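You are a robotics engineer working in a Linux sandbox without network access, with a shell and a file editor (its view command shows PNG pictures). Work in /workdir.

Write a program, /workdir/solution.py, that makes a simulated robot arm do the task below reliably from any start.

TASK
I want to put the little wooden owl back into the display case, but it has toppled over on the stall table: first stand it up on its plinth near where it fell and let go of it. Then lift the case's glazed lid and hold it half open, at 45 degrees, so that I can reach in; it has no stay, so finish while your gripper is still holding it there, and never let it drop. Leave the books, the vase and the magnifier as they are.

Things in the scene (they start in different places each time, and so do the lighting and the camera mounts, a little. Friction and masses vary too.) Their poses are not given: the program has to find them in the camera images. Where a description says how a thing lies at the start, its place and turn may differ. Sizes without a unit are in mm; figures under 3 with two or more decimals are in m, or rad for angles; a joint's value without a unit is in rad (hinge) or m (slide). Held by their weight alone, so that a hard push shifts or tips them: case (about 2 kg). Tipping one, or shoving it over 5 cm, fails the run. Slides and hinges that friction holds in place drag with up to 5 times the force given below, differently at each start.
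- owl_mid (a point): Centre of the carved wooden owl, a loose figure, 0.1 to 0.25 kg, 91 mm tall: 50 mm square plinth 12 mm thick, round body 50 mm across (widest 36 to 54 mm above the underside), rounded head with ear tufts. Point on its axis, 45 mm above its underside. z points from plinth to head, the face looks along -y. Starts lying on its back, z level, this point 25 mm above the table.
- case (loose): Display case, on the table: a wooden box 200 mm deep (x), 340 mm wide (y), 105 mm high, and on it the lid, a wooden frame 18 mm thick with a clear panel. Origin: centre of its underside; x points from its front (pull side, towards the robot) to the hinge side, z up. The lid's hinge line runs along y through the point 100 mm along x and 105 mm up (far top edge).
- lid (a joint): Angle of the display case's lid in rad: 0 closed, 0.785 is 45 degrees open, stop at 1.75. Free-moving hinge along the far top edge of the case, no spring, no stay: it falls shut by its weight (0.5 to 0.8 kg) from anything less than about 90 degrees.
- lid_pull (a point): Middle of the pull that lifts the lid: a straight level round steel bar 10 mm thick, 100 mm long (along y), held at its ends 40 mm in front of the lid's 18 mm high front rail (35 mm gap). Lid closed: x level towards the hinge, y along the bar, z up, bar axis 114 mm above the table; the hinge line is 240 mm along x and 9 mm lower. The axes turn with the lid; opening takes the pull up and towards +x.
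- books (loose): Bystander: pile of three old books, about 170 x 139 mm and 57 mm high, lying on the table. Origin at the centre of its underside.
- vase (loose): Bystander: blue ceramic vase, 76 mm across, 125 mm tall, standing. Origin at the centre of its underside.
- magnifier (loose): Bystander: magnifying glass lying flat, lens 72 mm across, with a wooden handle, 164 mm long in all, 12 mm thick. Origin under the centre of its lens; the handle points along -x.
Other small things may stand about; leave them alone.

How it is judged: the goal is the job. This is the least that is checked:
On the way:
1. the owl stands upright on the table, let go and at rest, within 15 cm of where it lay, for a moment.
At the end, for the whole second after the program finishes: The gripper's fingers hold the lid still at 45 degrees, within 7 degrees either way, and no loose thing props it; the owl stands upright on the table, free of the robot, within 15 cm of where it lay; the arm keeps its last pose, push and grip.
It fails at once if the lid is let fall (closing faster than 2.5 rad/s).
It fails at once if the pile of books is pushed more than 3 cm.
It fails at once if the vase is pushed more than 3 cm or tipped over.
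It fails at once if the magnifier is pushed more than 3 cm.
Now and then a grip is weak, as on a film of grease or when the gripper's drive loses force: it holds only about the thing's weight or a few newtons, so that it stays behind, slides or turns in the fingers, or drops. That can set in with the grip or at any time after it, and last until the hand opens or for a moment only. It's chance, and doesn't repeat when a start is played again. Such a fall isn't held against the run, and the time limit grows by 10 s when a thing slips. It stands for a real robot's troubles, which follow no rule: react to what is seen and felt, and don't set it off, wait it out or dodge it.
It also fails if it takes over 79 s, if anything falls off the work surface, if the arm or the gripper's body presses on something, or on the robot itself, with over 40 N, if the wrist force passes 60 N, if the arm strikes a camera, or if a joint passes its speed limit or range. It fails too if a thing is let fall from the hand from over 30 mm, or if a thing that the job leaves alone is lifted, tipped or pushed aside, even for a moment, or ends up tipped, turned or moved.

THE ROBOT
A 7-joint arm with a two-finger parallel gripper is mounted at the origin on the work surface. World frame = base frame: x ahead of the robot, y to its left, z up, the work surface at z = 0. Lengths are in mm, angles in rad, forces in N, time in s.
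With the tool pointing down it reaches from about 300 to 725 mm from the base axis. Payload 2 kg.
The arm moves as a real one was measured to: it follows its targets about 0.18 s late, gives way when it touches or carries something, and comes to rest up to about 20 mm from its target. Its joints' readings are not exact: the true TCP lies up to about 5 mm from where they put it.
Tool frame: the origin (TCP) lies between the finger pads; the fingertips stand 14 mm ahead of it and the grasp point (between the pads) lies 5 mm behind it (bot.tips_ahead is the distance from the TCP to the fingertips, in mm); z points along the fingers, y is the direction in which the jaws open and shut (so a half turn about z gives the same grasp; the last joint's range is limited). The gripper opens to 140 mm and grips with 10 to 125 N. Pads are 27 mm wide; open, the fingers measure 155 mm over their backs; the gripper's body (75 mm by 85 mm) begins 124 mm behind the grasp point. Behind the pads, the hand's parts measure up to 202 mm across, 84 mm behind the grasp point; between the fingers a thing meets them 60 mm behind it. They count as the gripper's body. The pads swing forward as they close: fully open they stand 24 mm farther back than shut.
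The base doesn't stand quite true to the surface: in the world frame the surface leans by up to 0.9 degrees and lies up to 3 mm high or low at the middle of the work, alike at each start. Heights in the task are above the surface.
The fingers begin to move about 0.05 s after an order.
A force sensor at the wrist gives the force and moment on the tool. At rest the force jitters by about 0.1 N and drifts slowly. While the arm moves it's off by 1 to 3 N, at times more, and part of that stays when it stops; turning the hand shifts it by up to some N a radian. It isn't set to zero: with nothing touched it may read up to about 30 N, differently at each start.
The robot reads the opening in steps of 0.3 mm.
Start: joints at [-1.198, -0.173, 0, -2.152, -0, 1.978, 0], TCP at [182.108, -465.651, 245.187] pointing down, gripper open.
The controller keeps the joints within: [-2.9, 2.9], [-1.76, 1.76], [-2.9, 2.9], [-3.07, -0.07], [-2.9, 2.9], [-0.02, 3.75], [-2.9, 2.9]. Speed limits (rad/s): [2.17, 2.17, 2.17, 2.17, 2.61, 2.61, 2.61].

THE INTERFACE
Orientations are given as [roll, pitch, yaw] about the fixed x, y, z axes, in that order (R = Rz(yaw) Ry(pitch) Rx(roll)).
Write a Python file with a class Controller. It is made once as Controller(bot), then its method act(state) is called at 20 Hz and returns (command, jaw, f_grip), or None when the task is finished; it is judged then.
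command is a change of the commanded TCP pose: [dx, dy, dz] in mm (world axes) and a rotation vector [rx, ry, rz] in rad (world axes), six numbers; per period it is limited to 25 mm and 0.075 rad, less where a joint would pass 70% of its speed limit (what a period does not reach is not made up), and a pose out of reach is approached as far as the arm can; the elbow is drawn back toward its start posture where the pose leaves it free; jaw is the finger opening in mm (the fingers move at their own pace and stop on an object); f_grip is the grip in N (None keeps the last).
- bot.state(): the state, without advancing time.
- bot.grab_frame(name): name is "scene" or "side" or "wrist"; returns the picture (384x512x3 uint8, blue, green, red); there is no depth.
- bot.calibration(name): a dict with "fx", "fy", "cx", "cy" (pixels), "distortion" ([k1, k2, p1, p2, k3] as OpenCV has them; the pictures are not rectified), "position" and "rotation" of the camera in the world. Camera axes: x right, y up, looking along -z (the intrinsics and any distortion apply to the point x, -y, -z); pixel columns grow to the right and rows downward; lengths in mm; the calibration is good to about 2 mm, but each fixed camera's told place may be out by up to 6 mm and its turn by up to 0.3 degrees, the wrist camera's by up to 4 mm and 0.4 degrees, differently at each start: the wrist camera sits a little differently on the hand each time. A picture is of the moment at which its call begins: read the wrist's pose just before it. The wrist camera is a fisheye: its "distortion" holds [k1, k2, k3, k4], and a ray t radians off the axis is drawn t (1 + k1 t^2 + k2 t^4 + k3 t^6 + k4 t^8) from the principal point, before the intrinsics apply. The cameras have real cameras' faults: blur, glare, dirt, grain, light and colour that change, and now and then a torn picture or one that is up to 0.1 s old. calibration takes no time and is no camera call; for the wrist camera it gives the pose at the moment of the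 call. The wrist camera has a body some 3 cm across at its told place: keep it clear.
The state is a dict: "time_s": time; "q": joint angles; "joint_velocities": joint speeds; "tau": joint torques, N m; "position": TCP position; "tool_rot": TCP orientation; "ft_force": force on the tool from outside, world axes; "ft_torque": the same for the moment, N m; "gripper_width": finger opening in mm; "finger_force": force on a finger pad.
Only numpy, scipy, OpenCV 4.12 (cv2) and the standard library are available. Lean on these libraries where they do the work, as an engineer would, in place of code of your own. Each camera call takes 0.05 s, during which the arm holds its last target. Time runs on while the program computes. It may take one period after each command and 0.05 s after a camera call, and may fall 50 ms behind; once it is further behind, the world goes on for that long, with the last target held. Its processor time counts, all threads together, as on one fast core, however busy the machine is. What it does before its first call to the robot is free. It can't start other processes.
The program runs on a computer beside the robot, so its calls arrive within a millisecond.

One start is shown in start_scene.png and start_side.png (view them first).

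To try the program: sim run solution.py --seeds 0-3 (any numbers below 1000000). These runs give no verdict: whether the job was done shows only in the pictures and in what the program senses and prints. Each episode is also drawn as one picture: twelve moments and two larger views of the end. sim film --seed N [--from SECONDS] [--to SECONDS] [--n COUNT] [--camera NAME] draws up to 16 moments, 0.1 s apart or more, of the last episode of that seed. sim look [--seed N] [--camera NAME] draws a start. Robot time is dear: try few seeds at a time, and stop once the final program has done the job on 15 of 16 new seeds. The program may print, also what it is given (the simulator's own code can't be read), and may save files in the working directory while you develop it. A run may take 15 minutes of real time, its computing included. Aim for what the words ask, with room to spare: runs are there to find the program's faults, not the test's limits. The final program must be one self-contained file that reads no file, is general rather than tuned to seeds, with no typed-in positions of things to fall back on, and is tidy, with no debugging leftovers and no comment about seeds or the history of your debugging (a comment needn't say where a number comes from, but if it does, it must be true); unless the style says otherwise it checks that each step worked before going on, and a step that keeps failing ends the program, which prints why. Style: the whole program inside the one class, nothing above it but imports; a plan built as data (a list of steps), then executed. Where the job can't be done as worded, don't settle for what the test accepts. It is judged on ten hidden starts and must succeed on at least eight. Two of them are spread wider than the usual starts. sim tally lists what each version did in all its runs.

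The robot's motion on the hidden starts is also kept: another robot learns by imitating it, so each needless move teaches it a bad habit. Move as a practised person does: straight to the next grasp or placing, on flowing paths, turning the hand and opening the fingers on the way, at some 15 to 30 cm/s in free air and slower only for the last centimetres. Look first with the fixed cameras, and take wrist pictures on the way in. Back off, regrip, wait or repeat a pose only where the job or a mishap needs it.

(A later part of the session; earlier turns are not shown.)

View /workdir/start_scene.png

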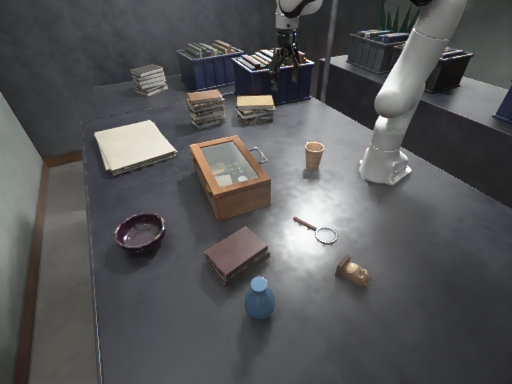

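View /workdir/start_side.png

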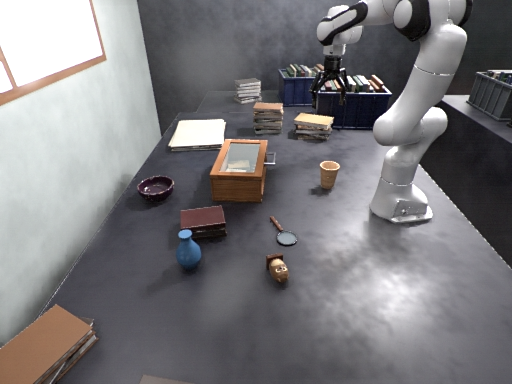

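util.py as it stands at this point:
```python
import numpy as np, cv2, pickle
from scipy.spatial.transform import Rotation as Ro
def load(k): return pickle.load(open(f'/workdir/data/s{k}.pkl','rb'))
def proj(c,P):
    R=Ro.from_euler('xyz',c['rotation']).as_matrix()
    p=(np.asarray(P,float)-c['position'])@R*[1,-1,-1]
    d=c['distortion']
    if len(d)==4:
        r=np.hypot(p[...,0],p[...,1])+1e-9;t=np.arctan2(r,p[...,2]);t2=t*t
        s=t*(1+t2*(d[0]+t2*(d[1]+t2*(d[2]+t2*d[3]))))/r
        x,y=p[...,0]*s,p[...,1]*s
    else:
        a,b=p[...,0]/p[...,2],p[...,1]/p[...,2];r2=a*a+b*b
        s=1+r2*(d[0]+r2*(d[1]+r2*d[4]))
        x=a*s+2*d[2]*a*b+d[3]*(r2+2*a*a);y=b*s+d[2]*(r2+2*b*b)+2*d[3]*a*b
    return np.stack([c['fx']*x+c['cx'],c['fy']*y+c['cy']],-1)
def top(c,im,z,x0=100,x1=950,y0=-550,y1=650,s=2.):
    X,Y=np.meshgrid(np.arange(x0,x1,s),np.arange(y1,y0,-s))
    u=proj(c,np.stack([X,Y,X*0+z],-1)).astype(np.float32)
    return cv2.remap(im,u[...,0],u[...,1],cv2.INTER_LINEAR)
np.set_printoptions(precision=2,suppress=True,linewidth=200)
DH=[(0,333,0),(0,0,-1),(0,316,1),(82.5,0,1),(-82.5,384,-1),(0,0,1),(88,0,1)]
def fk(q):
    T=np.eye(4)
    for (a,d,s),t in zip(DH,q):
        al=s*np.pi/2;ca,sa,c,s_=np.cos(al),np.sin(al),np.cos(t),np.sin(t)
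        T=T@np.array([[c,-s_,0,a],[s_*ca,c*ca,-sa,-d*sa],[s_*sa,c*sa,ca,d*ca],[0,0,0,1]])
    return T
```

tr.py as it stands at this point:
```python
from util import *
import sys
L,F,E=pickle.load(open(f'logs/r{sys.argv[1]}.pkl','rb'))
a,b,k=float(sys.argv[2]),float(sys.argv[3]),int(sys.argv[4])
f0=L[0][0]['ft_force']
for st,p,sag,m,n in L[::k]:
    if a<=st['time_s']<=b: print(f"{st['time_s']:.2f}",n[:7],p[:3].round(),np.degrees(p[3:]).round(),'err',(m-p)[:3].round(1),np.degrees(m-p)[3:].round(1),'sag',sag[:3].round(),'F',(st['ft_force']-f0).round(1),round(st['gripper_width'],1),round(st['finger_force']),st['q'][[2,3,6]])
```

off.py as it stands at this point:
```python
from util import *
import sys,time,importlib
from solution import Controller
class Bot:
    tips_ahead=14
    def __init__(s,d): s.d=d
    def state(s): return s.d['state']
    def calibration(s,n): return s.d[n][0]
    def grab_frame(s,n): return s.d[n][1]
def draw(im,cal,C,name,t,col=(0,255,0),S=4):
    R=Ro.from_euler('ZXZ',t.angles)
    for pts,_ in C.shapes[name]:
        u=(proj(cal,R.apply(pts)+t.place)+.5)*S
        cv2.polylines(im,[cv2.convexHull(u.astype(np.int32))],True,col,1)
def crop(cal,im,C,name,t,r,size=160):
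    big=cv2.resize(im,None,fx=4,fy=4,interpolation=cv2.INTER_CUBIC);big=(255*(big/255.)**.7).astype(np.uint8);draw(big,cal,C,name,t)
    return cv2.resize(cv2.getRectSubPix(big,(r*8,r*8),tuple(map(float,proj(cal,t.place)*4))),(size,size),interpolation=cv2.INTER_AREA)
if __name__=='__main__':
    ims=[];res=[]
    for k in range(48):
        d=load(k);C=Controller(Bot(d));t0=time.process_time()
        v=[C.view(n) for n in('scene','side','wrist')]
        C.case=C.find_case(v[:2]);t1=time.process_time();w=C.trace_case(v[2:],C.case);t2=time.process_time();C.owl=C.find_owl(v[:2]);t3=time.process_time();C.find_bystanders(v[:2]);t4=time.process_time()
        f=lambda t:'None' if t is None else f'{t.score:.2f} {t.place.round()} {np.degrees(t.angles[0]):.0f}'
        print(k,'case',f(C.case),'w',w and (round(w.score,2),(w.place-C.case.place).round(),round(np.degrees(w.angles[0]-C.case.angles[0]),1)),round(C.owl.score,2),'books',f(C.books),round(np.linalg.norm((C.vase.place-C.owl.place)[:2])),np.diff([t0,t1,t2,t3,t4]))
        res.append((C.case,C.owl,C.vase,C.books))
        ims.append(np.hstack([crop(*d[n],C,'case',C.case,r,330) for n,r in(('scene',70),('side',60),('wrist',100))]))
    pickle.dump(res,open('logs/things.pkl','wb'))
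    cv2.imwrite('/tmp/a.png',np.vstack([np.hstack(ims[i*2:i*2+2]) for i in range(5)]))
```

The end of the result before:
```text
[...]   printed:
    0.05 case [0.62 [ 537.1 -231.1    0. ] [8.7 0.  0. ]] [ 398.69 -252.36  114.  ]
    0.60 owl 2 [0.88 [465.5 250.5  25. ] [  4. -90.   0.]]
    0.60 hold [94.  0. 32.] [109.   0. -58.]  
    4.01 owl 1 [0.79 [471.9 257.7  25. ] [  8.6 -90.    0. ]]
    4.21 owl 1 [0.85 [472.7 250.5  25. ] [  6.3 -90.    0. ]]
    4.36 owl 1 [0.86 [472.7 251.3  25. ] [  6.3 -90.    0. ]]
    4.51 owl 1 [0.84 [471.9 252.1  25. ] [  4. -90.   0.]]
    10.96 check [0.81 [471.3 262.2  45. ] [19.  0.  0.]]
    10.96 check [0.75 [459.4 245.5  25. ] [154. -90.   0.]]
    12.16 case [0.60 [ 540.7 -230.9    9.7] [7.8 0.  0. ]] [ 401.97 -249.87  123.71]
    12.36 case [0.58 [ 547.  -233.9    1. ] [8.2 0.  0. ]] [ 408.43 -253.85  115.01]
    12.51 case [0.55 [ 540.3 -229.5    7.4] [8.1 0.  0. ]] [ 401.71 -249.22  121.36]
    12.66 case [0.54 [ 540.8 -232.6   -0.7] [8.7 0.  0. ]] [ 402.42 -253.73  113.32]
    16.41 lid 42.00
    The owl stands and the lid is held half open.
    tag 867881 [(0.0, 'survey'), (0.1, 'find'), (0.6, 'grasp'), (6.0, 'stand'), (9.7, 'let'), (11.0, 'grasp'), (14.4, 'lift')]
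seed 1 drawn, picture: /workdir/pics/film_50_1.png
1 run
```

View /workdir/pics/film_50_1.png

```bash
cd /workdir; python3 tr.py 867881 0 20 2; cat > fr.py <<'E'
from util import *
import sys
L,F,E=pickle.load(open(f'logs/r{sys.argv[1]}.pkl','rb'))
ims=[]
for n,st,c,im in F[5:]:
    im=im.copy();cv2.putText(im,f"{st['time_s']:.2f}",(5,20),0,.6,(0,255,0),2);ims.append(im)
ims+=[ims[0]*0]*(-len(ims)%4)
cv2.imwrite('/tmp/a.png',np.vstack([np.hstack(ims[i:i+4]) for i in range(0,len(ims),4)]))
E
python3 fr.py 867881
```

View /tmp/a.png

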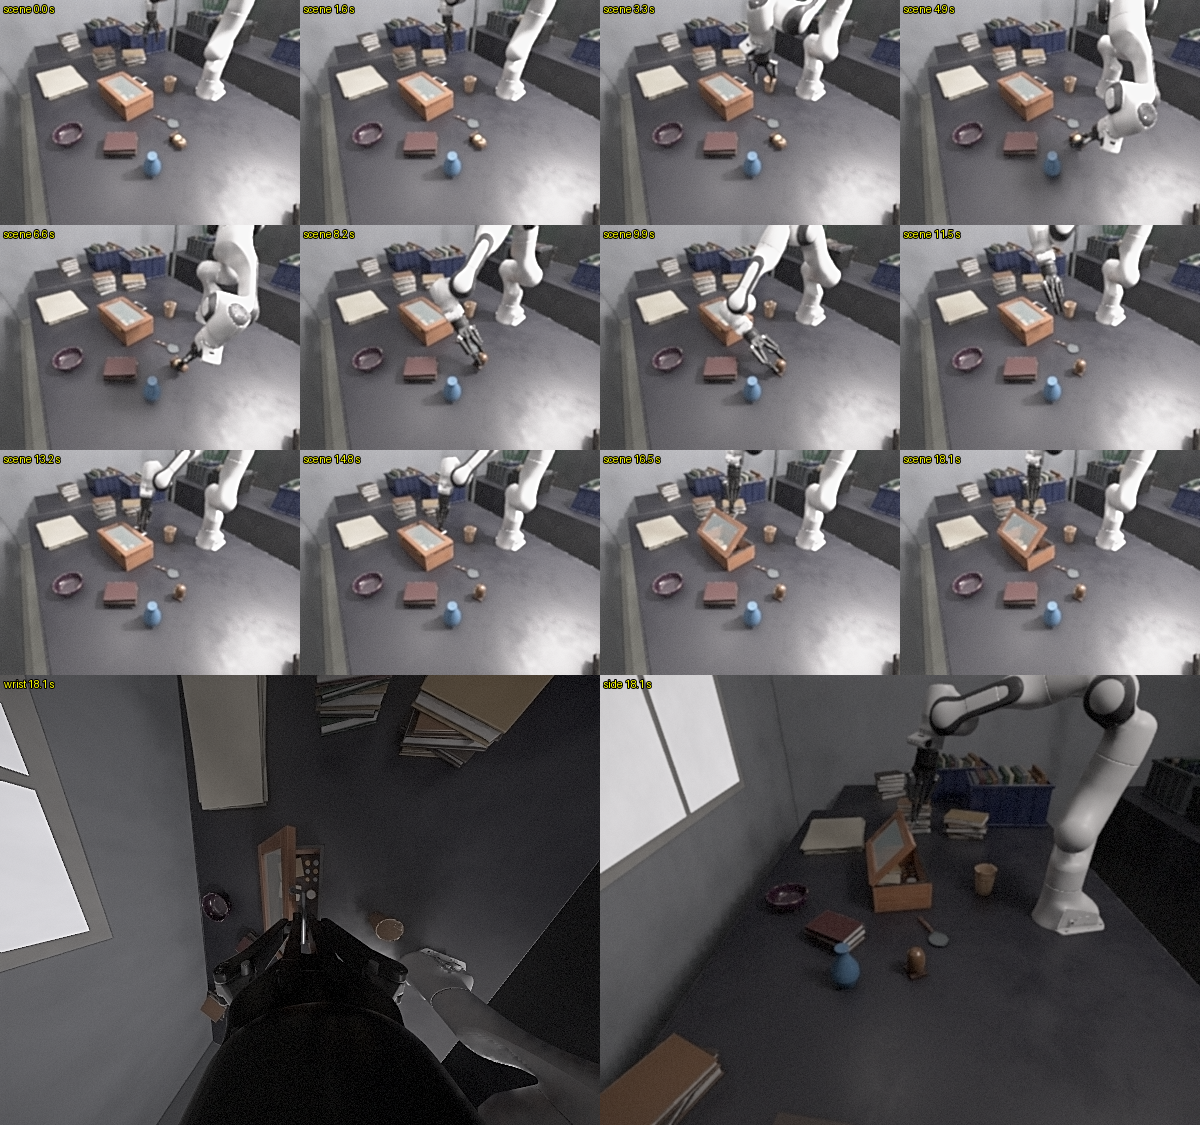

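```text
0.00 survey  [ 182. -466.  243.] [-69.   0.   0.] err [0. 0. 0.] [0. 0. 0.] sag [0. 0. 0.] F [0. 0. 0.] 140.0 0 [ 0.   -2.15 -0.  ]
0.60 grasp t [ 185. -461.  242.] [-67.   0.   1.] err [-3.4 -4.8  0.4] [-1.3 -0.  -0.3] sag [ 0.  0. -0.] F [-0. -0.  0.] 140.0 0 [-0.   -2.15 -0.  ]
1.06 grasp t [ 191. -452.  241.] [-65.   0.   1.] err [ -9.3 -13.2   1.1] [-3.6 -0.  -0.7] sag [ 1.  1. -0.] F [-0.  -0.2 -0.4] 130.1 0 [-0.   -2.15 -0.  ]
1.16 grasp t [ 201. -439.  240.] [-62.   0.   2.] err [-17.5 -25.9   2.2] [-6.7 -0.  -1.4] sag [ 2.  2. -0.] F [-1.5 -0.7 -0.8] 105.1 0 [ 0.   -2.15 -0.01]
1.26 grasp t [ 213. -421.  239.] [-57.   0.   3.] err [-24.6 -40.9   2.8] [-9.6 -0.  -2.2] sag [ 1.  4. -0.] F [-1.  -0.1 -0. ] 80.4 0 [ 0.01 -2.15 -0.03]
1.36 grasp t [ 228. -400.  237.] [-51.   0.   4.] err [-29.  -53.1   1.8] [-12.   -0.1  -2.6] sag [1. 6. 0.] F [ 0.1 -0.8  0.7] 78.1 0 [ 0.02 -2.16 -0.06]
1.46 grasp t [ 242. -378.  236.] [-45.   0.   5.] err [-29.4 -58.8   0.1] [-13.3  -0.1  -2.6] sag [-1.  7.  1.] F [ 0.8  0.8 -1.5] 78.1 0 [ 0.03 -2.17 -0.09]
1.56 grasp t [ 256. -356.  234.] [-40.   0.   6.] err [-27.5 -59.5  -0.6] [-13.7  -0.1  -2.4] sag [-3.  8.  3.] F [ 0.1  0.2 -0.4] 78.1 0 [ 0.05 -2.18 -0.13]
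1.66 grasp t [ 270. -334.  232.] [-34.   0.   7.] err [-25.3 -57.7   0.1] [-13.8  -0.1  -2.3] sag [-5.  9.  3.] F [ 0.4  2.5 -1.3] 78.1 0 [ 0.08 -2.2  -0.17]
1.76 grasp t [ 283. -312.  231.] [-29.   0.   8.] err [-24.3 -55.4   1.8] [-13.8  -0.1  -2.4] sag [-7.  9.  4.] F [ 0.3  0.8 -0.4] 78.1 0 [ 0.1  -2.22 -0.21]
1.86 grasp t [ 296. -289.  230.] [-23.   0.   9.] err [-24.8 -53.6   3.5] [-13.7  -0.   -2.5] sag [-9.  8.  3.] F [1.4 2.3 3. ] 78.1 0 [ 0.12 -2.24 -0.25]
1.96 grasp t [ 309. -267.  229.] [-18.   0.  10.] err [-26.  -52.6   4.6] [-13.6   0.   -2.7] sag [-10.   7.   3.] F [ 1.7  2.  -0.7] 78.1 0 [ 0.14 -2.25 -0.29]
2.06 grasp t [ 321. -244.  228.] [-12.   0.  11.] err [-26.9 -52.2   4.7] [-13.6   0.1  -2.9] sag [-11.   6.   2.] F [ 0.3  2.4 -0.1] 78.1 0 [ 0.16 -2.27 -0.33]
2.16 grasp t [ 333. -221.  227.] [-7.  0. 12.] err [-27. -52.   4.] [-13.5   0.2  -3. ] sag [-12.   5.   2.] F [ 3.   3.4 -1.4] 78.1 0 [ 0.19 -2.28 -0.36]
2.26 grasp t [ 344. -197.  226.] [-2.  0. 13.] err [-26.2 -51.7   2.8] [-13.4   0.4  -3. ] sag [-12.   3.   2.] F [ 3.7  3.7 -0.7] 78.1 0 [ 0.21 -2.28 -0.39]
2.36 grasp t [ 354. -173.  225.] [ 3.  0. 14.] err [-24.7 -51.2   1.6] [-13.2   0.6  -3.1] sag [-13.   2.   2.] F [ 2.   3.2 -0.2] 78.1 0 [ 0.24 -2.29 -0.41]
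2.46 grasp t [ 364. -149.  225.] [ 8.  0. 15.] err [-23.9 -51.    1. ] [-13.    0.6  -3.2] sag [-13.  -0.   2.] F [ 2.3  3.2 -0.8] 78.1 0 [ 0.27 -2.29 -0.43]
2.56 grasp t [ 373. -125.  225.] [13.  0. 16.] err [-23.8 -51.8   0.4] [-12.7   0.4  -3.2] sag [-13.  -2.   2.] F [ 2.2  4.9 -2.2] 78.1 0 [ 0.29 -2.29 -0.45]
2.66 grasp t [ 381. -100.  225.] [18.  0. 17.] err [-24.6 -52.9  -0. ] [-12.4   0.1  -3.1] sag [-12.  -4.   3.] F [2.5 4.4 1.2] 78.1 0 [ 0.32 -2.29 -0.46]
2.76 grasp t [389. -75. 224.] [23.  0. 18.] err [-26.3 -54.3  -0.2] [-12.3  -0.3  -3.1] sag [-11.  -6.   3.] F [0.8 4.1 1.2] 78.1 0 [ 0.35 -2.29 -0.48]
2.86 grasp t [397. -51. 223.] [28.  0. 19.] err [-28.  -55.9   0.3] [-12.3  -0.6  -3. ] sag [-9. -7.  3.] F [ 2.4  5.4 -1.9] 78.1 0 [ 0.37 -2.28 -0.49]
2.96 grasp t [404. -26. 222.] [33.  0. 20.] err [-28.3 -57.8   1.8] [-12.4  -0.8  -3. ] sag [-7. -8.  3.] F [-0.5  4.5 -1.2] 78.1 0 [ 0.4  -2.27 -0.5 ]
3.06 grasp t [411.  -1. 220.] [38.  0. 21.] err [-27.2 -59.7   3.6] [-12.6  -0.8  -2.9] sag [-5. -8.  3.] F [ 0.4  4.4 -2.3] 78.1 0 [ 0.43 -2.24 -0.5 ]
3.16 grasp t [418.  24. 217.] [43.  0. 22.] err [-25.4 -61.3   5.4] [-12.8  -0.8  -2.9] sag [-3. -8.  3.] F [ 2.   5.1 -1. ] 78.1 0 [ 0.45 -2.22 -0.51]
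3.26 grasp t [424.  49. 214.] [49.  0. 23.] err [-23.3 -62.5   6.8] [-13.   -0.8  -2.8] sag [-2. -8.  3.] F [ 1.6  6.9 -2.1] 78.1 0 [ 0.48 -2.18 -0.52]
3.36 grasp t [430.  74. 210.] [54.  0. 24.] err [-21.2 -63.2   7.9] [-13.2  -0.7  -2.8] sag [-1. -8.  3.] F [-1.3  6.  -1.8] 78.1 0 [ 0.5  -2.15 -0.52]
3.46 grasp t [436.  99. 206.] [60.  0. 25.] err [-19.2 -63.6   9. ] [-13.4  -0.5  -2.7] sag [ 0. -8.  3.] F [ 0.1  6.7 -0.8] 78.1 0 [ 0.53 -2.12 -0.52]
3.56 grasp t [441. 124. 202.] [65.  0. 26.] err [-17.5 -63.7  10.2] [-13.6  -0.4  -2.7] sag [ 1. -7.  3.] F [-1.1  6.5 -2.6] 78.1 0 [ 0.55 -2.08 -0.53]
3.66 grasp t [446. 149. 196.] [71.  0. 27.] err [-15.9 -63.3  11.6] [-13.7  -0.3  -2.7] sag [ 2. -7.  4.] F [-0.6  7.1 -2.9] 78.1 0 [ 0.56 -2.04 -0.54]
3.76 grasp t [451. 173. 190.] [76.  0. 29.] err [-14.8 -62.9  13.7] [-13.8  -0.2  -2.7] sag [ 2. -7.  4.] F [ 0.5  7.7 -2.3] 78.1 0 [ 0.57 -2.01 -0.54]
3.86 grasp t [455. 198. 182.] [82.  0. 30.] err [-14.1 -62.3  16.7] [-13.7  -0.2  -2.7] sag [ 3. -7.  4.] F [-2.   7.7 -2.8] 78.1 0 [ 0.58 -1.97 -0.56]
3.96 grasp t [460. 221. 171.] [87.  0. 31.] err [-13.4 -61.1  21.4] [-13.4  -0.2  -2.6] sag [ 3. -6.  4.] F [-2.9  7.7 -4.4] 78.1 0 [ 0.58 -1.94 -0.57]
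4.11 grasp t [470. 253. 145.] [97.  0. 32.] err [-16.1 -56.5  36. ] [-14.6  -0.1  -2.3] sag [ 4. -6.  4.] F [-2.   8.9 -2. ] 78.1 0 [ 0.58 -1.89 -0.59]
4.21 grasp t [471. 255. 106.] [98.  0. 32.] err [-13.8 -29.9  60.6] [-8.4  0.3 -0.7] sag [ 5. -6.  4.] F [-2.3  7.2 -1.4] 78.1 0 [ 0.58 -1.86 -0.6 ]
4.36 grasp t [472. 253.  73.] [97.  0. 32.] err [-10.4  -6.3  67.3] [-1.6  0.8  0.7] sag [ 7. -5.  2.] F [-2.4  8.3  1.1] 78.1 0 [ 0.57 -1.84 -0.63]
4.51 grasp t [473. 252.  49.] [97.  0. 32.] err [-6.   0.8 53.8] [0.9 1.7 0.7] sag [ 8. -4. -0.] F [-4.6  9.4 -1.5] 78.1 0 [ 0.53 -1.84 -0.63]
4.66 grasp t [473. 251.  38.] [96.  0. 32.] err [-1.1 -1.7 40.1] [1.  2.1 0.5] sag [ 8. -3. -1.] F [-2.2  6.4 -3.1] 78.1 0 [ 0.48 -1.84 -0.62]
4.76 grasp t [473. 251.  30.] [96.  0. 32.] err [ 3.  -4.6 26.2] [0.6 2.2 0.3] sag [ 7. -2. -0.] F [-2.6  6.  -2.7] 78.1 0 [ 0.45 -1.84 -0.61]
4.86 grasp t [473. 251.  26.] [96.  0. 32.] err [ 4.8 -5.5 12.9] [0.2 2.1 0.1] sag [ 6. -0.  1.] F [-2.7  7.4 -3. ] 78.1 0 [ 0.42 -1.84 -0.6 ]
4.96 grasp t [473. 251.  25.] [96.  0. 32.] err [ 4.2 -4.3  2.4] [0.  1.7 0.1] sag [5. 1. 3.] F [-4.1  6.1 -3.3] 78.1 0 [ 0.4  -1.84 -0.58]
5.06 grasp t [473. 251.  25.] [96.  0. 32.] err [ 3.4 -1.8 -2.2] [0.1 1.2 0.3] sag [4. 1. 5.] F [-4.6  6.8 -2.4] 78.1 0 [ 0.37 -1.85 -0.57]
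5.16 grasp t [473. 251.  25.] [96.  0. 32.] err [ 3.4  1.4 -3.1] [0.4 0.6 0.6] sag [3. 0. 5.] F [-4.   6.9 -2.2] 78.1 0 [ 0.35 -1.85 -0.56]
5.26 grasp t [473. 251.  25.] [96.  0. 32.] err [ 4.5  3.6 -2.7] [0.7 0.1 0.8] sag [ 2. -1.  6.] F [-3.9  8.1 -3.2] 78.1 0 [ 0.33 -1.85 -0.56]
5.36 grasp t [473. 251.  25.] [96.  0. 32.] err [ 5.4  3.9 -1.8] [ 0.7 -0.3  0.8] sag [ 1. -2.  6.] F [-3.8  7.2 -2.3] 78.1 0 [ 0.32 -1.85 -0.56]
5.46 grasp t [473. 251.  25.] [96.  0. 32.] err [ 5.4  2.7 -1. ] [ 0.3 -0.5  0.7] sag [-1. -3.  6.] F [-3.7  7.3 -2.3] 78.1 0 [ 0.3  -1.86 -0.56]
5.56 grasp t [473. 251.  25.] [96.  0. 32.] err [ 4.7  1.1 -0.1] [-0.1 -0.7  0.6] sag [-2. -3.  6.] F [-2.8  7.2 -2.1] 78.1 0 [ 0.28 -1.87 -0.56]
5.66 grasp t [473. 251.  25.] [96.  0. 32.] err [ 3.8 -0.3  0.5] [-0.5 -0.8  0.4] sag [-3. -2.  6.] F [-3.4  7.2 -2.4] 78.1 0 [ 0.26 -1.87 -0.56]
5.76 grasp t [473. 251.  25.] [96.  0. 32.] err [ 2.5 -1.   0.8] [-0.8 -0.9  0.4] sag [-3. -2.  6.] F [-3.7  7.4 -2.4] 78.1 0 [ 0.25 -1.88 -0.56]
5.86 grasp t [473. 251.  25.] [96.  0. 32.] err [ 1.2 -0.9  0.9] [-0.9 -0.9  0.3] sag [-3. -2.  6.] F [-3.5  7.1 -2.4] 68.2 0 [ 0.23 -1.88 -0.56]
5.96 grasp t [473. 251.  25.] [96.  0. 32.] err [ 0.4 -0.8  1.4] [-0.8 -0.9  0.3] sag [-3. -2.  6.] F [-3.5  8.2 -3.8] 47.1 46 [ 0.22 -1.89 -0.57]
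6.06 stand t [473. 251.  29.] [96.  0. 32.] err [ 0.3  0.  -3.2] [-0.8 -0.9  0.3] sag [-3. -2.  5.] F [-3.5  7.5 -2. ] 47.1 46 [ 0.2  -1.89 -0.57]
6.16 stand t [473. 251.  40.] [96.  0. 31.] err [  0.3  -0.  -13.6] [-0.9 -0.9  1.4] sag [-3. -2.  5.] F [-3.2  7.5 -3.1] 47.1 46 [ 0.19 -1.89 -0.58]
6.26 stand t [473. 251.  52.] [97.  0. 28.] err [ -0.1   0.1 -25.1] [-1.3 -0.5  4.5] sag [-3. -2.  5.] F [-3.6  7.6 -4.5] 47.1 46 [ 0.17 -1.89 -0.59]
6.36 stand t [473. 251.  61.] [98.  0. 23.] err [ -0.6   2.2 -30.9] [-1.8 -0.   8.4] sag [-3. -3.  7.] F [-4.2  8.  -5.8] 47.1 46 [ 0.16 -1.89 -0.61]
6.46 stand t [473. 251.  66.] [99.  0. 17.] err [  0.8   6.8 -30. ] [-2.2  0.3 11.4] sag [-3. -5. 10.] F [-3.8  8.  -5.8] 47.1 46 [ 0.15 -1.91 -0.66]
6.56 stand t [473. 251.  69.] [100.   0.  12.] err [  3.2  11.4 -23.2] [-2.1  0.6 12.2] sag [-4. -8. 12.] F [-4.4  9.6 -3.7] 47.1 46 [ 0.14 -1.96 -0.73]
6.66 stand t [473. 251.  71.] [100.   0.   7.] err [  5.8  11.5 -13.3] [-1.9  0.8 11.4] sag [ -6. -10.  13.] F [-4.1  7.4 -3.1] 47.1 46 [ 0.13 -2.02 -0.83]
6.76 stand t [473. 251.  73.] [101.   0.   4.] err [ 7.6  5.3 -3.5] [-1.7  0.7 10.3] sag [ -8. -11.  12.] F [-2.8  6.7 -1.1] 47.1 46 [ 0.13 -2.08 -0.94]
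6.86 stand t [473. 251.  74.] [102.   0.  -0.] err [ 6.6 -3.1  2.8] [-1.6  0.6  9.5] sag [ -9. -10.  10.] F [-2.9  6.9 -1.6] 47.1 46 [ 0.12 -2.15 -1.05]
6.96 stand t [473. 251.  75.] [102.   0.  -4.] err [ 2.5 -8.6  4.7] [-1.5  0.6  8.9] sag [-9. -7.  8.] F [-4.9  6.1 -1.1] 47.1 46 [ 0.11 -2.21 -1.15]
7.06 stand t [473. 251.  76.] [103.   0.  -7.] err [-3.  -9.5  3.3] [-1.4  0.6  8.5] sag [-8. -5.  7.] F [-3.8  5.3 -2. ] 47.1 46 [ 0.1  -2.25 -1.25]
7.16 stand t [473. 251.  76.] [103.   0. -10.] err [-7.8 -7.   0.6] [-1.2  0.7  8.2] sag [-6. -4.  7.] F [-4.8  7.2 -1.6] 47.1 46 [ 0.09 -2.28 -1.34]
7.26 stand t [473. 251.  77.] [104.   0. -13.] err [-10.4  -3.7  -1.6] [-1.   0.7  8.1] sag [-3. -3.  7.] F [-4.4  5.4 -1.9] 47.1 46 [ 0.09 -2.3  -1.44]
7.36 stand t [473. 251.  77.] [104.   0. -17.] err [-10.5  -1.4  -2.6] [-1.   0.7  8.1] sag [-1. -3.  7.] F [-5.2  5.8 -1.1] 47.1 46 [ 0.08 -2.31 -1.54]
7.46 stand t [473. 251.  78.] [105.   0. -20.] err [-8.4 -0.8 -1.7] [-1.   0.4  8.3] sag [ 1. -3.  7.] F [-3.7  5.5 -0.4] 47.1 46 [ 0.07 -2.31 -1.64]
7.56 stand t [473. 251.  78.] [106.   0. -24.] err [-4.  -1.3  0.3] [-1.3 -0.4  8.8] sag [ 1. -3.  7.] F [-4.4  5.  -1.3] 47.1 46 [ 0.06 -2.31 -1.75]
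7.66 stand t [473. 251.  78.] [106.   0. -28.] err [ 0.2 -2.9  2.2] [-1.7 -1.2  9.8] sag [ 1. -2.  6.] F [-3.8  4.3  0. ] 47.1 46 [ 0.06 -2.32 -1.85]
7.76 stand t [473. 251.  78.] [107.   0. -33.] err [-1.  -4.8  2.4] [-2.  -1.4 11.1] sag [ 1. -1.  6.] F [-3.4  3.5  1. ] 47.1 46 [ 0.05 -2.32 -1.95]
7.86 stand t [473. 251.  78.] [108.   0. -38.] err [-5.8 -6.3  1.7] [-2.2 -0.9 12.7] sag [3. 1. 5.] F [-4.7  4.8 -0.8] 47.1 46 [ 0.04 -2.31 -2.05]
7.96 stand t [473. 251.  77.] [109.   0. -44.] err [-10.1  -6.1   1.9] [-2.3 -0.4 13.8] sag [5. 2. 5.] F [-3.4  5.   0.3] 47.1 46 [ 0.04 -2.3  -2.14]
8.06 stand t [473. 251.  77.] [110.   0. -49.] err [-11.8  -4.6   3.5] [-2.1 -0.1 13.4] sag [8. 3. 5.] F [-4.8  5.3 -0.1] 47.1 46 [ 0.03 -2.26 -2.24]
8.16 stand t [473. 251.  76.] [110.   0. -52.] err [-10.4  -3.8   5.1] [-1.8  0.1 12.1] sag [10.  4.  4.] F [-2.9  3.  -0.1] 47.1 46 [ 0.03 -2.22 -2.32]
8.26 stand t [473. 251.  75.] [111.   0. -56.] err [-6.6 -4.5  4.9] [-1.6  0.1 10.4] sag [12.  5.  3.] F [-3.6  2.6  0. ] 47.1 46 [ 0.03 -2.17 -2.39]
8.36 stand t [473. 251.  72.] [111.   0. -58.] err [-2.4 -5.9  3.6] [-1.3  0.2  8.5] sag [12.  6.  3.] F [-3.6  2.2 -0.3] 47.1 46 [ 0.03 -2.12 -2.44]
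8.46 stand t [473. 251.  66.] [111.   0. -58.] err [ 0.9 -6.3  4.6] [-0.9  0.2  5.3] sag [11.  8.  5.] F [-2.4  1.9 -0.8] 47.1 46 [ 0.03 -2.07 -2.48]
8.56 stand t [473. 251.  63.] [111.   0. -58.] err [ 3.2 -5.1  2.3] [-0.5  0.2  2.7] sag [10.  9.  7.] F [-2.9  2.3 -0.8] 47.1 46 [ 0.05 -2.03 -2.51]
8.66 stand t [473. 251.  59.] [111.   0. -58.] err [ 5.2 -3.3 -1.2] [-0.2  0.2  1.4] sag [ 9. 10. 10.] F [-3.2  1.9 -1.4] 47.1 46 [ 0.06 -2.01 -2.52]
8.76 stand t [473. 251.  56.] [111.   0. -58.] err [ 5.6 -0.4 -2.2] [-0.   0.2  0.8] sag [ 8.  9. 12.] F [-2.2  1.9 -1.2] 47.1 46 [ 0.07 -1.99 -2.53]
8.86 stand t [473. 251.  52.] [111.   0. -58.] err [4.9 2.8 0.3] [0.2 0.2 0.4] sag [ 7.  8. 14.] F [-2.9  1.8 -0.4] 47.1 46 [ 0.09 -1.99 -2.53]
8.96 stand t [473. 251.  49.] [111.   0. -58.] err [4.5 4.8 4.9] [0.3 0.1 0.2] sag [ 6.  7. 14.] F [-3.1  2.4 -0.1] 47.1 46 [ 0.09 -1.99 -2.53]
9.06 stand t [473. 251.  45.] [111.   0. -58.] err [4.8 5.3 9.4] [ 0.3 -0.1 -0. ] sag [ 5.  6. 14.] F [-2.5  2.1 -0.4] 47.1 46 [ 0.1  -1.99 -2.53]
9.16 stand t [473. 251.  42.] [111.   0. -58.] err [ 5.3  4.5 12.9] [ 0.1 -0.2 -0.2] sag [ 3.  5. 13.] F [-2.9  2.1  0.3] 47.1 46 [ 0.11 -1.99 -2.53]
9.26 stand t [473. 251.  38.] [111.   0. -58.] err [ 5.2  3.3 15.1] [ 0.  -0.2 -0.5] sag [ 2.  4. 11.] F [-2.6  2.2  0.2] 47.1 46 [ 0.11 -1.99 -2.54]
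9.36 stand t [473. 251.  35.] [111.   0. -58.] err [ 4.1  2.3 15.9] [-0.  -0.2 -0.8] sag [1. 4. 9.] F [-3.   1.6  0. ] 47.1 46 [ 0.12 -1.99 -2.54]
9.46 stand t [473. 251.  31.] [111.   0. -58.] err [ 2.2  2.  16. ] [-0.  -0.1 -1.2] sag [1. 4. 8.] F [-3.   2.3 -0.6] 47.1 46 [ 0.12 -1.99 -2.55]
9.56 stand t [473. 251.  46.] [111.   0. -58.] err [1.5 2.9 0.3] [ 0.1 -0.3 -1.6] sag [1. 4. 8.] F [-2.3  1.5  4.4] 47.1 46 [ 0.13 -1.99 -2.55]
9.66 let go  [473. 251.  46.] [111.   0. -58.] err [1.7 3.2 0.9] [ 0.  -0.3 -1.8] sag [1. 4. 8.] F [-2.3  1.6  0.1] 47.1 46 [ 0.14 -1.99 -2.55]
9.76 let go  [473. 251.  46.] [111.   0. -58.] err [1.7 3.7 1.6] [ 0.  -0.4 -1.9] sag [1. 4. 8.] F [-2.5  1.4  1.7] 57.1 0 [ 0.14 -1.99 -2.55]
9.86 let go  [473. 251.  47.] [111.   0. -58.] err [1.4 5.8 1.5] [ 0.1 -0.5 -2.1] sag [1. 3. 7.] F [-2.8  1.8  1.8] 77.5 0 [ 0.15 -1.99 -2.55]
9.96 let go  [474. 247.  54.] [111.   0. -58.] err [-0.  10.2 -4. ] [ 0.1 -0.6 -2.3] sag [0. 1. 6.] F [-3.1  2.1  1.5] 78.1 0 [ 0.15 -1.99 -2.55]
10.06 let go  [477. 241.  66.] [111.   0. -58.] err [ -2.7  15.4 -15.3] [ 0.3 -0.7 -2.3] sag [ 0. -0.  5.] F [-2.6  2.5  1.4] 78.1 0 [ 0.16 -1.99 -2.55]
10.16 let go  [480. 232.  83.] [111.   0. -57.] err [ -5.   20.4 -30.7] [ 0.5 -0.9 -2.5] sag [-0. -1.  5.] F [-3.5  2.4  1.4] 78.1 0 [ 0.16 -1.99 -2.55]
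10.26 let go  [484. 222. 105.] [111.   0. -56.] err [ -5.4  24.2 -48.2] [ 0.4 -1.1 -3. ] sag [-1. -1.  6.] F [-2.6  1.9  1.7] 78.1 0 [ 0.16 -1.99 -2.54]
10.36 let go  [488. 212. 129.] [111.   0. -53.] err [ -3.5  24.7 -61.3] [ 0.1 -1.1 -4.5] sag [-3. -1.  8.] F [-2.   1.9  0.7] 78.1 0 [ 0.16 -1.99 -2.52]
10.46 let go  [491. 205. 154.] [111.  -0. -48.] err [ -1.7  22.1 -66.7] [-0.  -0.9 -7.8] sag [-4. -1. 10.] F [-2.7  1.7  0.7] 78.1 0 [ 0.16 -1.99 -2.48]
10.56 let go  [490. 191. 175.] [111.  -0. -43.] err [  3.6  25.3 -63.2] [  0.2  -0.5 -10.6] sag [-6. -1. 11.] F [-3.2  0.1 -1.1] 78.1 0 [ 0.16 -1.99 -2.43]
10.66 let go  [484. 158. 196.] [110.  -1. -38.] err [ 16.3  41.3 -41.5] [  1.1   0.5 -10.3] sag [-8. -0. 11.] F [-3.6  1.5  0.9] 78.1 0 [ 0.16 -1.99 -2.37]
10.81 let go  [475. 122. 207.] [109.  -2. -34.] err [ 25.5  60.6 -14.4] [ 2.   0.8 -7.9] sag [-12.  -0.   8.] F [-3.6  5.7  3.3] 78.1 0 [ 0.16 -1.99 -2.27]
10.96 grasp t [465.  85. 215.] [108.  -3. -31.] err [23.2 68.4 -1.8] [ 2.6  1.4 -6.2] sag [-14.  -2.   4.] F [-3.3  5.3  5.9] 78.1 0 [ 0.14 -2.04 -2.23]
11.11 grasp t [459.  60. 219.] [108.  -4. -28.] err [18.4 67.5 -0.6] [ 2.5  2.1 -6.1] sag [-14.  -3.   1.] F [-4.5  4.2  3.2] 68.2 0 [ 0.11 -2.1  -2.23]
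11.21 grasp t [452.  35. 222.] [107.  -4. -26.] err [13.4 64.  -1.7] [ 1.9  3.1 -6.2] sag [-13.  -3.  -1.] F [-3.8  4.7  2.5] 43.2 0 [ 0.08 -2.15 -2.23]
11.31 grasp t [446.  10. 224.] [106.  -5. -24.] err [10.1 58.5 -2.8] [ 1.2  3.6 -6.2] sag [-11.  -2.  -1.] F [-4.6  6.   2.3] 32.9 0 [ 0.05 -2.19 -2.24]
11.41 grasp t [439. -15. 225.] [105.  -6. -22.] err [ 9.4 55.5 -2.8] [ 0.8  3.5 -6.3] sag [-10.   0.  -1.] F [-3.   4.1 -0.8] 32.9 0 [ 0.03 -2.23 -2.26]
11.51 grasp t [433. -40. 225.] [105.  -6. -19.] err [10.  55.8 -2. ] [ 0.7  3.1 -6.2] sag [-8.  2. -1.] F [-3.5  3.   0.1] 32.9 0 [ 0.01 -2.26 -2.27]
11.61 grasp t [426. -65. 225.] [104.  -7. -17.] err [11.  58.1 -1.1] [ 0.8  2.7 -6.1] sag [-7.  3. -1.] F [-5.1  4.5  0.9] 32.9 0 [-0.01 -2.3  -2.29]
11.71 grasp t [420. -90. 225.] [103.  -8. -15.] err [12.  60.7 -0.5] [ 1.   2.4 -5.9] sag [-6.  3. -1.] F [-4.2  3.8  0.8] 32.9 0 [-0.03 -2.33 -2.3 ]
11.81 grasp t [ 413. -115.  224.] [103.  -8. -13.] err [12.7 62.5 -0.1] [ 1.1  2.1 -5.8] sag [-5.  3. -1.] F [-3.8  6.   1.1] 32.9 0 [-0.04 -2.36 -2.31]
11.91 grasp t [ 406. -141.  224.] [102.  -9. -10.] err [13.1 63.   0. ] [ 1.2  1.9 -5.8] sag [-5.  3. -1.] F [-5.   6.   2.6] 32.9 0 [-0.06 -2.39 -2.33]
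12.01 grasp t [ 400. -166.  223.] [101. -10.  -8.] err [13.4 62.8  0.2] [ 1.3  1.7 -5.8] sag [-4.  3. -0.] F [-2.1  3.6  0.4] 32.9 0 [-0.08 -2.41 -2.35]
12.11 grasp t [ 393. -191.  222.] [101. -10.  -6.] err [13.5 62.3  0.5] [ 1.3  1.6 -5.8] sag [-4.  3. -0.] F [-3.6  6.2 -1.1] 32.9 0 [-0.09 -2.44 -2.37]
12.26 grasp t [ 387. -227.  223.] [ 99. -11.  -2.] err [10.7 60.4 -1.7] [ 2.   1.4 -5.8] sag [-3.  3.  0.] F [-4.4  6.3  0.5] 32.9 0 [-0.12 -2.47 -2.39]
12.36 grasp t [ 387. -253.  199.] [ 98. -12.  -0.] err [ 3.3 53.2 22.3] [ 1.6  1.2 -5. ] sag [-2.  2.  1.] F [-3.9  6.1 -0.1] 32.9 0 [-0.13 -2.48 -2.4 ]
12.51 grasp t [ 394. -252.  166.] [ 98. -12.   0.] err [-7.9 19.9 52.3] [ 0.3 -0.2 -1.8] sag [-2.  2.  0.] F [-6.2  6.2  3.5] 32.9 0 [-0.14 -2.5  -2.41]
12.66 grasp t [ 398. -253.  139.] [ 98. -12.   0.] err [-12.1   5.9  57.1] [-0.2 -1.1  0.1] sag [-2.  0. -2.] F [-5.   4.7  2.1] 32.9 0 [-0.15 -2.55 -2.44]
12.81 grasp t [ 401. -253.  124.] [ 98. -12.   0.] err [-15.1   4.8  48.8] [-0.1 -0.6  0.5] sag [ 0. -1. -4.] F [-4.8  6.6 -0.4] 32.9 0 [-0.15 -2.6  -2.45]
12.91 grasp t [ 402. -254.  115.] [ 98. -12.   0.] err [-15.    3.6  35.8] [ 0.1 -0.2  0.8] sag [ 3. -1. -4.] F [-3.3  6.4  0. ] 32.9 0 [-0.15 -2.62 -2.46]
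13.01 grasp t [ 403. -254.  111.] [ 98. -12.   0.] err [-12.4   3.   20.5] [0.2 0.1 0.6] sag [ 5. -1. -3.] F [-4.4  5.2  0.1] 32.9 0 [-0.15 -2.62 -2.47]
13.11 grasp t [ 404. -254.  109.] [ 98. -12.   0.] err [-9.9  2.7  5.6] [0.2 0.5 0.4] sag [ 6. -2. -2.] F [-3.9  7.4 -0.4] 32.9 0 [-0.15 -2.62 -2.49]
13.21 grasp t [ 404. -254.  109.] [ 98. -12.   0.] err [-8.5  2.8 -5. ] [0.2 0.8 0.1] sag [ 8. -3.  1.] F [-3.7  6.6 -0.5] 32.9 0 [-0.15 -2.62 -2.5 ]
13.31 grasp t [ 404. -254.  109.] [ 98. -12.   0.] err [-6.9  2.1 -8.5] [ 0.1  0.9 -0.1] sag [10. -3.  4.] F [-3.8  6.8 -1.2] 32.9 0 [-0.15 -2.61 -2.5 ]
13.41 grasp t [ 404. -254.  109.] [ 98. -12.   0.] err [-3.8  0.2 -6.3] [0.1 0.6 0. ] sag [11. -3.  5.] F [-4.5  5.9 -0.5] 32.9 0 [-0.15 -2.61 -2.5 ]
13.51 grasp t [ 404. -254.  109.] [ 98. -12.   0.] err [-0.1 -1.6 -3. ] [0.  0.2 0.2] sag [10. -3.  5.] F [-4.3  6.1  0.1] 32.9 0 [-0.15 -2.6  -2.51]
13.61 grasp t [ 404. -254.  109.] [ 98. -12.   0.] err [ 2.3 -2.3 -1. ] [ 0.  -0.1  0.3] sag [ 9. -2.  5.] F [-4.   5.7 -0.1] 32.9 0 [-0.15 -2.6  -2.51]
13.71 grasp t [ 404. -254.  109.] [ 98. -12.   0.] err [ 3.2 -1.9 -0.5] [ 0.  -0.1  0.3] sag [ 8. -1.  5.] F [-4.3  6.2 -0.4] 32.9 0 [-0.15 -2.6  -2.51]
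13.81 grasp t [ 404. -254.  109.] [ 98. -12.   0.] err [ 3.6 -1.4 -0.5] [ 0.1 -0.2  0.3] sag [ 8. -1.  5.] F [-4.   6.1 -0.6] 32.9 0 [-0.15 -2.6  -2.51]
13.91 grasp t [ 404. -254.  109.] [ 98. -12.   0.] err [ 3.8 -1.1 -0.4] [ 0.1 -0.2  0.3] sag [ 7. -1.  5.] F [-4.1  6.2 -0.4] 32.9 0 [-0.15 -2.6  -2.51]
14.01 grasp t [ 404. -254.  109.] [ 98. -12.   0.] err [ 4.  -0.9 -0.4] [ 0.1 -0.2  0.3] sag [ 6. -1.  6.] F [-4.2  6.3 -0.5] 32.9 0 [-0.15 -2.6  -2.51]
14.11 grasp t [ 404. -254.  109.] [ 98. -12.   0.] err [ 3.9 -1.1 -0.4] [ 0.1 -0.2  0.3] sag [ 5. -1.  6.] F [-4.2  6.2 -0.3] 32.9 0 [-0.15 -2.6  -2.51]
14.21 grasp t [ 404. -254.  109.] [ 98. -12.   0.] err [ 3.6 -1.5 -0.4] [ 0.1 -0.2  0.3] sag [ 5. -1.  6.] F [-4.3  6.3 -0.1] 23.0 0 [-0.15 -2.6  -2.51]
14.31 grasp t [ 404. -254.  109.] [ 98. -12.   0.] err [ 3.1 -1.9 -0.2] [-0.1 -0.2  0.2] sag [ 5. -1.  6.] F [-3.8  7.8 -2.5] 6.8 60 [-0.14 -2.6  -2.51]
14.41 lift th [ 404. -253.  114.] [ 98. -12.   0.] err [ 2.8 -1.9 -4.7] [-0.1 -0.2  0.2] sag [4. 0. 6.] F [-4.3  6.2 -3. ] 6.8 60 [-0.14 -2.6  -2.51]
14.51 lift th [ 405. -253.  124.] [ 98. -12.   0.] err [  2.   -2.  -15.2] [-0.  -0.2  0.2] sag [3. 0. 6.] F [-4.3  6.3 -3. ] 6.8 60 [-0.14 -2.6  -2.51]
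14.61 lift th [ 407. -253.  139.] [ 98. -12.   0.] err [  0.1  -2.3 -29.9] [-0.  -0.2  0.3] sag [3. 1. 6.] F [-3.6  5.5 -3.5] 6.8 60 [-0.14 -2.6  -2.51]
14.71 lift th [ 410. -253.  154.] [ 98. -12.   0.] err [ -2.6  -2.7 -41.5] [-0.  -0.2  0.1] sag [2. 1. 8.] F [-4.4  4.6 -4.5] 6.8 60 [-0.13 -2.59 -2.51]
14.81 lift th [ 413. -252.  168.] [ 98. -12.   0.] err [ -5.8  -3.1 -47. ] [ 0.2 -0.2 -0.2] sag [ 2.  2. 11.] F [-4.2  4.4 -5.7] 6.8 60 [-0.13 -2.58 -2.51]
14.91 lift th [ 418. -251.  182.] [ 98. -12.   0.] err [ -8.8  -3.5 -47. ] [ 0.5 -0.1 -0.5] sag [ 2.  2. 14.] F [-3.8  4.1 -4.7] 6.8 60 [-0.12 -2.55 -2.51]
15.01 lift th [ 423. -250.  196.] [ 98. -12.   0.] err [-11.2  -3.9 -43.7] [ 0.5 -0.2 -0.5] sag [ 2.  3. 15.] F [-3.7  3.1 -4.8] 6.8 60 [-0.11 -2.53 -2.49]
15.11 lift th [ 430. -250.  210.] [ 98. -12.   0.] err [-12.6  -4.1 -38.7] [ 0.4 -0.3 -0.3] sag [ 1.  3. 16.] F [-4.1  2.7 -4.6] 6.8 59 [-0.1  -2.5  -2.46]
15.21 lift th [ 437. -248.  223.] [ 98. -12.   0.] err [-13.7  -4.2 -33.9] [ 0.4 -0.6  0. ] sag [ 1.  3. 16.] F [-3.5  2.5 -6.1] 6.8 59 [-0.09 -2.47 -2.44]
15.31 lift th [ 445. -247.  236.] [ 98. -12.   0.] err [-15.6  -3.6 -30.7] [ 0.3 -0.7  0.1] sag [-0.  4. 15.] F [-2.9  4.1 -6.6] 6.8 58 [-0.08 -2.44 -2.42]
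15.41 lift th [ 454. -246.  248.] [ 98. -12.   0.] err [-18.6  -2.8 -29.5] [ 0.3 -0.6  0.1] sag [-1.  3. 15.] F [-1.8  3.2 -5.2] 6.8 58 [-0.07 -2.4  -2.4 ]
15.51 lift th [ 463. -244.  259.] [ 98. -12.   0.] err [-22.2  -2.1 -28.4] [ 0.2 -0.5  0.1] sag [-0.  3. 14.] F [-1.4  4.6 -6.6] 6.8 58 [-0.06 -2.37 -2.39]
15.61 lift th [ 471. -243.  267.] [ 98. -12.   0.] err [-24.   -0.7 -24.3] [ 0.2 -0.4  0.1] sag [ 0.  2. 14.] F [-2.7  4.2 -7.2] 6.8 58 [-0.05 -2.34 -2.37]
15.71 lift th [ 477. -242.  272.] [ 98. -12.   0.] err [-22.8   0.8 -18.1] [ 0.2 -0.3  0.1] sag [ 1.  1. 14.] F [-3.3  4.6 -7.1] 6.8 58 [-0.04 -2.3  -2.35]
15.81 lift th [ 480. -242.  275.] [ 98. -12.   0.] err [-18.6   1.6 -11.6] [ 0.2 -0.2  0.1] sag [ 3.  1. 14.] F [-3.   5.3 -6.4] 6.8 58 [-0.03 -2.26 -2.34]
15.91 lift th [ 481. -242.  275.] [ 98. -12.   0.] err [-13.4   2.2  -5.9] [ 0.2  0.1 -0.1] sag [ 4.  0. 14.] F [-4.5  5.8 -4.7] 6.5 58 [-0.02 -2.23 -2.33]
16.01 lift th [ 481. -242.  275.] [ 98. -12.   0.] err [-10.    2.7  -2.4] [ 0.2  0.4 -0.3] sag [ 4.  0. 14.] F [-5.7  6.  -3.4] 6.5 58 [-0.02 -2.21 -2.32]
16.11 lift th [ 481. -242.  275.] [ 98. -12.   0.] err [-8.8  2.7 -1.3] [ 0.2  0.7 -0.5] sag [ 4.  0. 14.] F [-6.6  6.3 -3.7] 6.5 58 [-0.02 -2.2  -2.32]
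16.21 lift th [ 481. -242.  275.] [ 98. -12.   0.] err [-8.3  2.5 -1.3] [ 0.2  0.8 -0.5] sag [ 4.  0. 14.] F [-6.6  6.8 -3.4] 6.5 58 [-0.02 -2.19 -2.32]
16.31 lift th [ 481. -242.  275.] [ 98. -12.   0.] err [-8.3  2.5 -1.3] [ 0.2  0.9 -0.5] sag [ 4.  0. 14.] F [-6.5  6.8 -3.6] 6.5 58 [-0.02 -2.19 -2.32]
16.41 lift th [ 481. -242.  275.] [ 98. -12.   0.] err [-8.3  2.5 -1.3] [ 0.2  0.9 -0.5] sag [ 4.  0. 14.] F [-6.5  6.8 -3.5] 6.5 58 [-0.02 -2.19 -2.32]
16.61 lift th [ 481. -242.  275.] [ 98. -12.   0.] err [-8.3  2.5 -1.3] [ 0.3  0.9 -0.5] sag [ 4.  0. 14.] F [-6.5  6.8 -3.5] 6.5 58 [-0.02 -2.19 -2.32]
```

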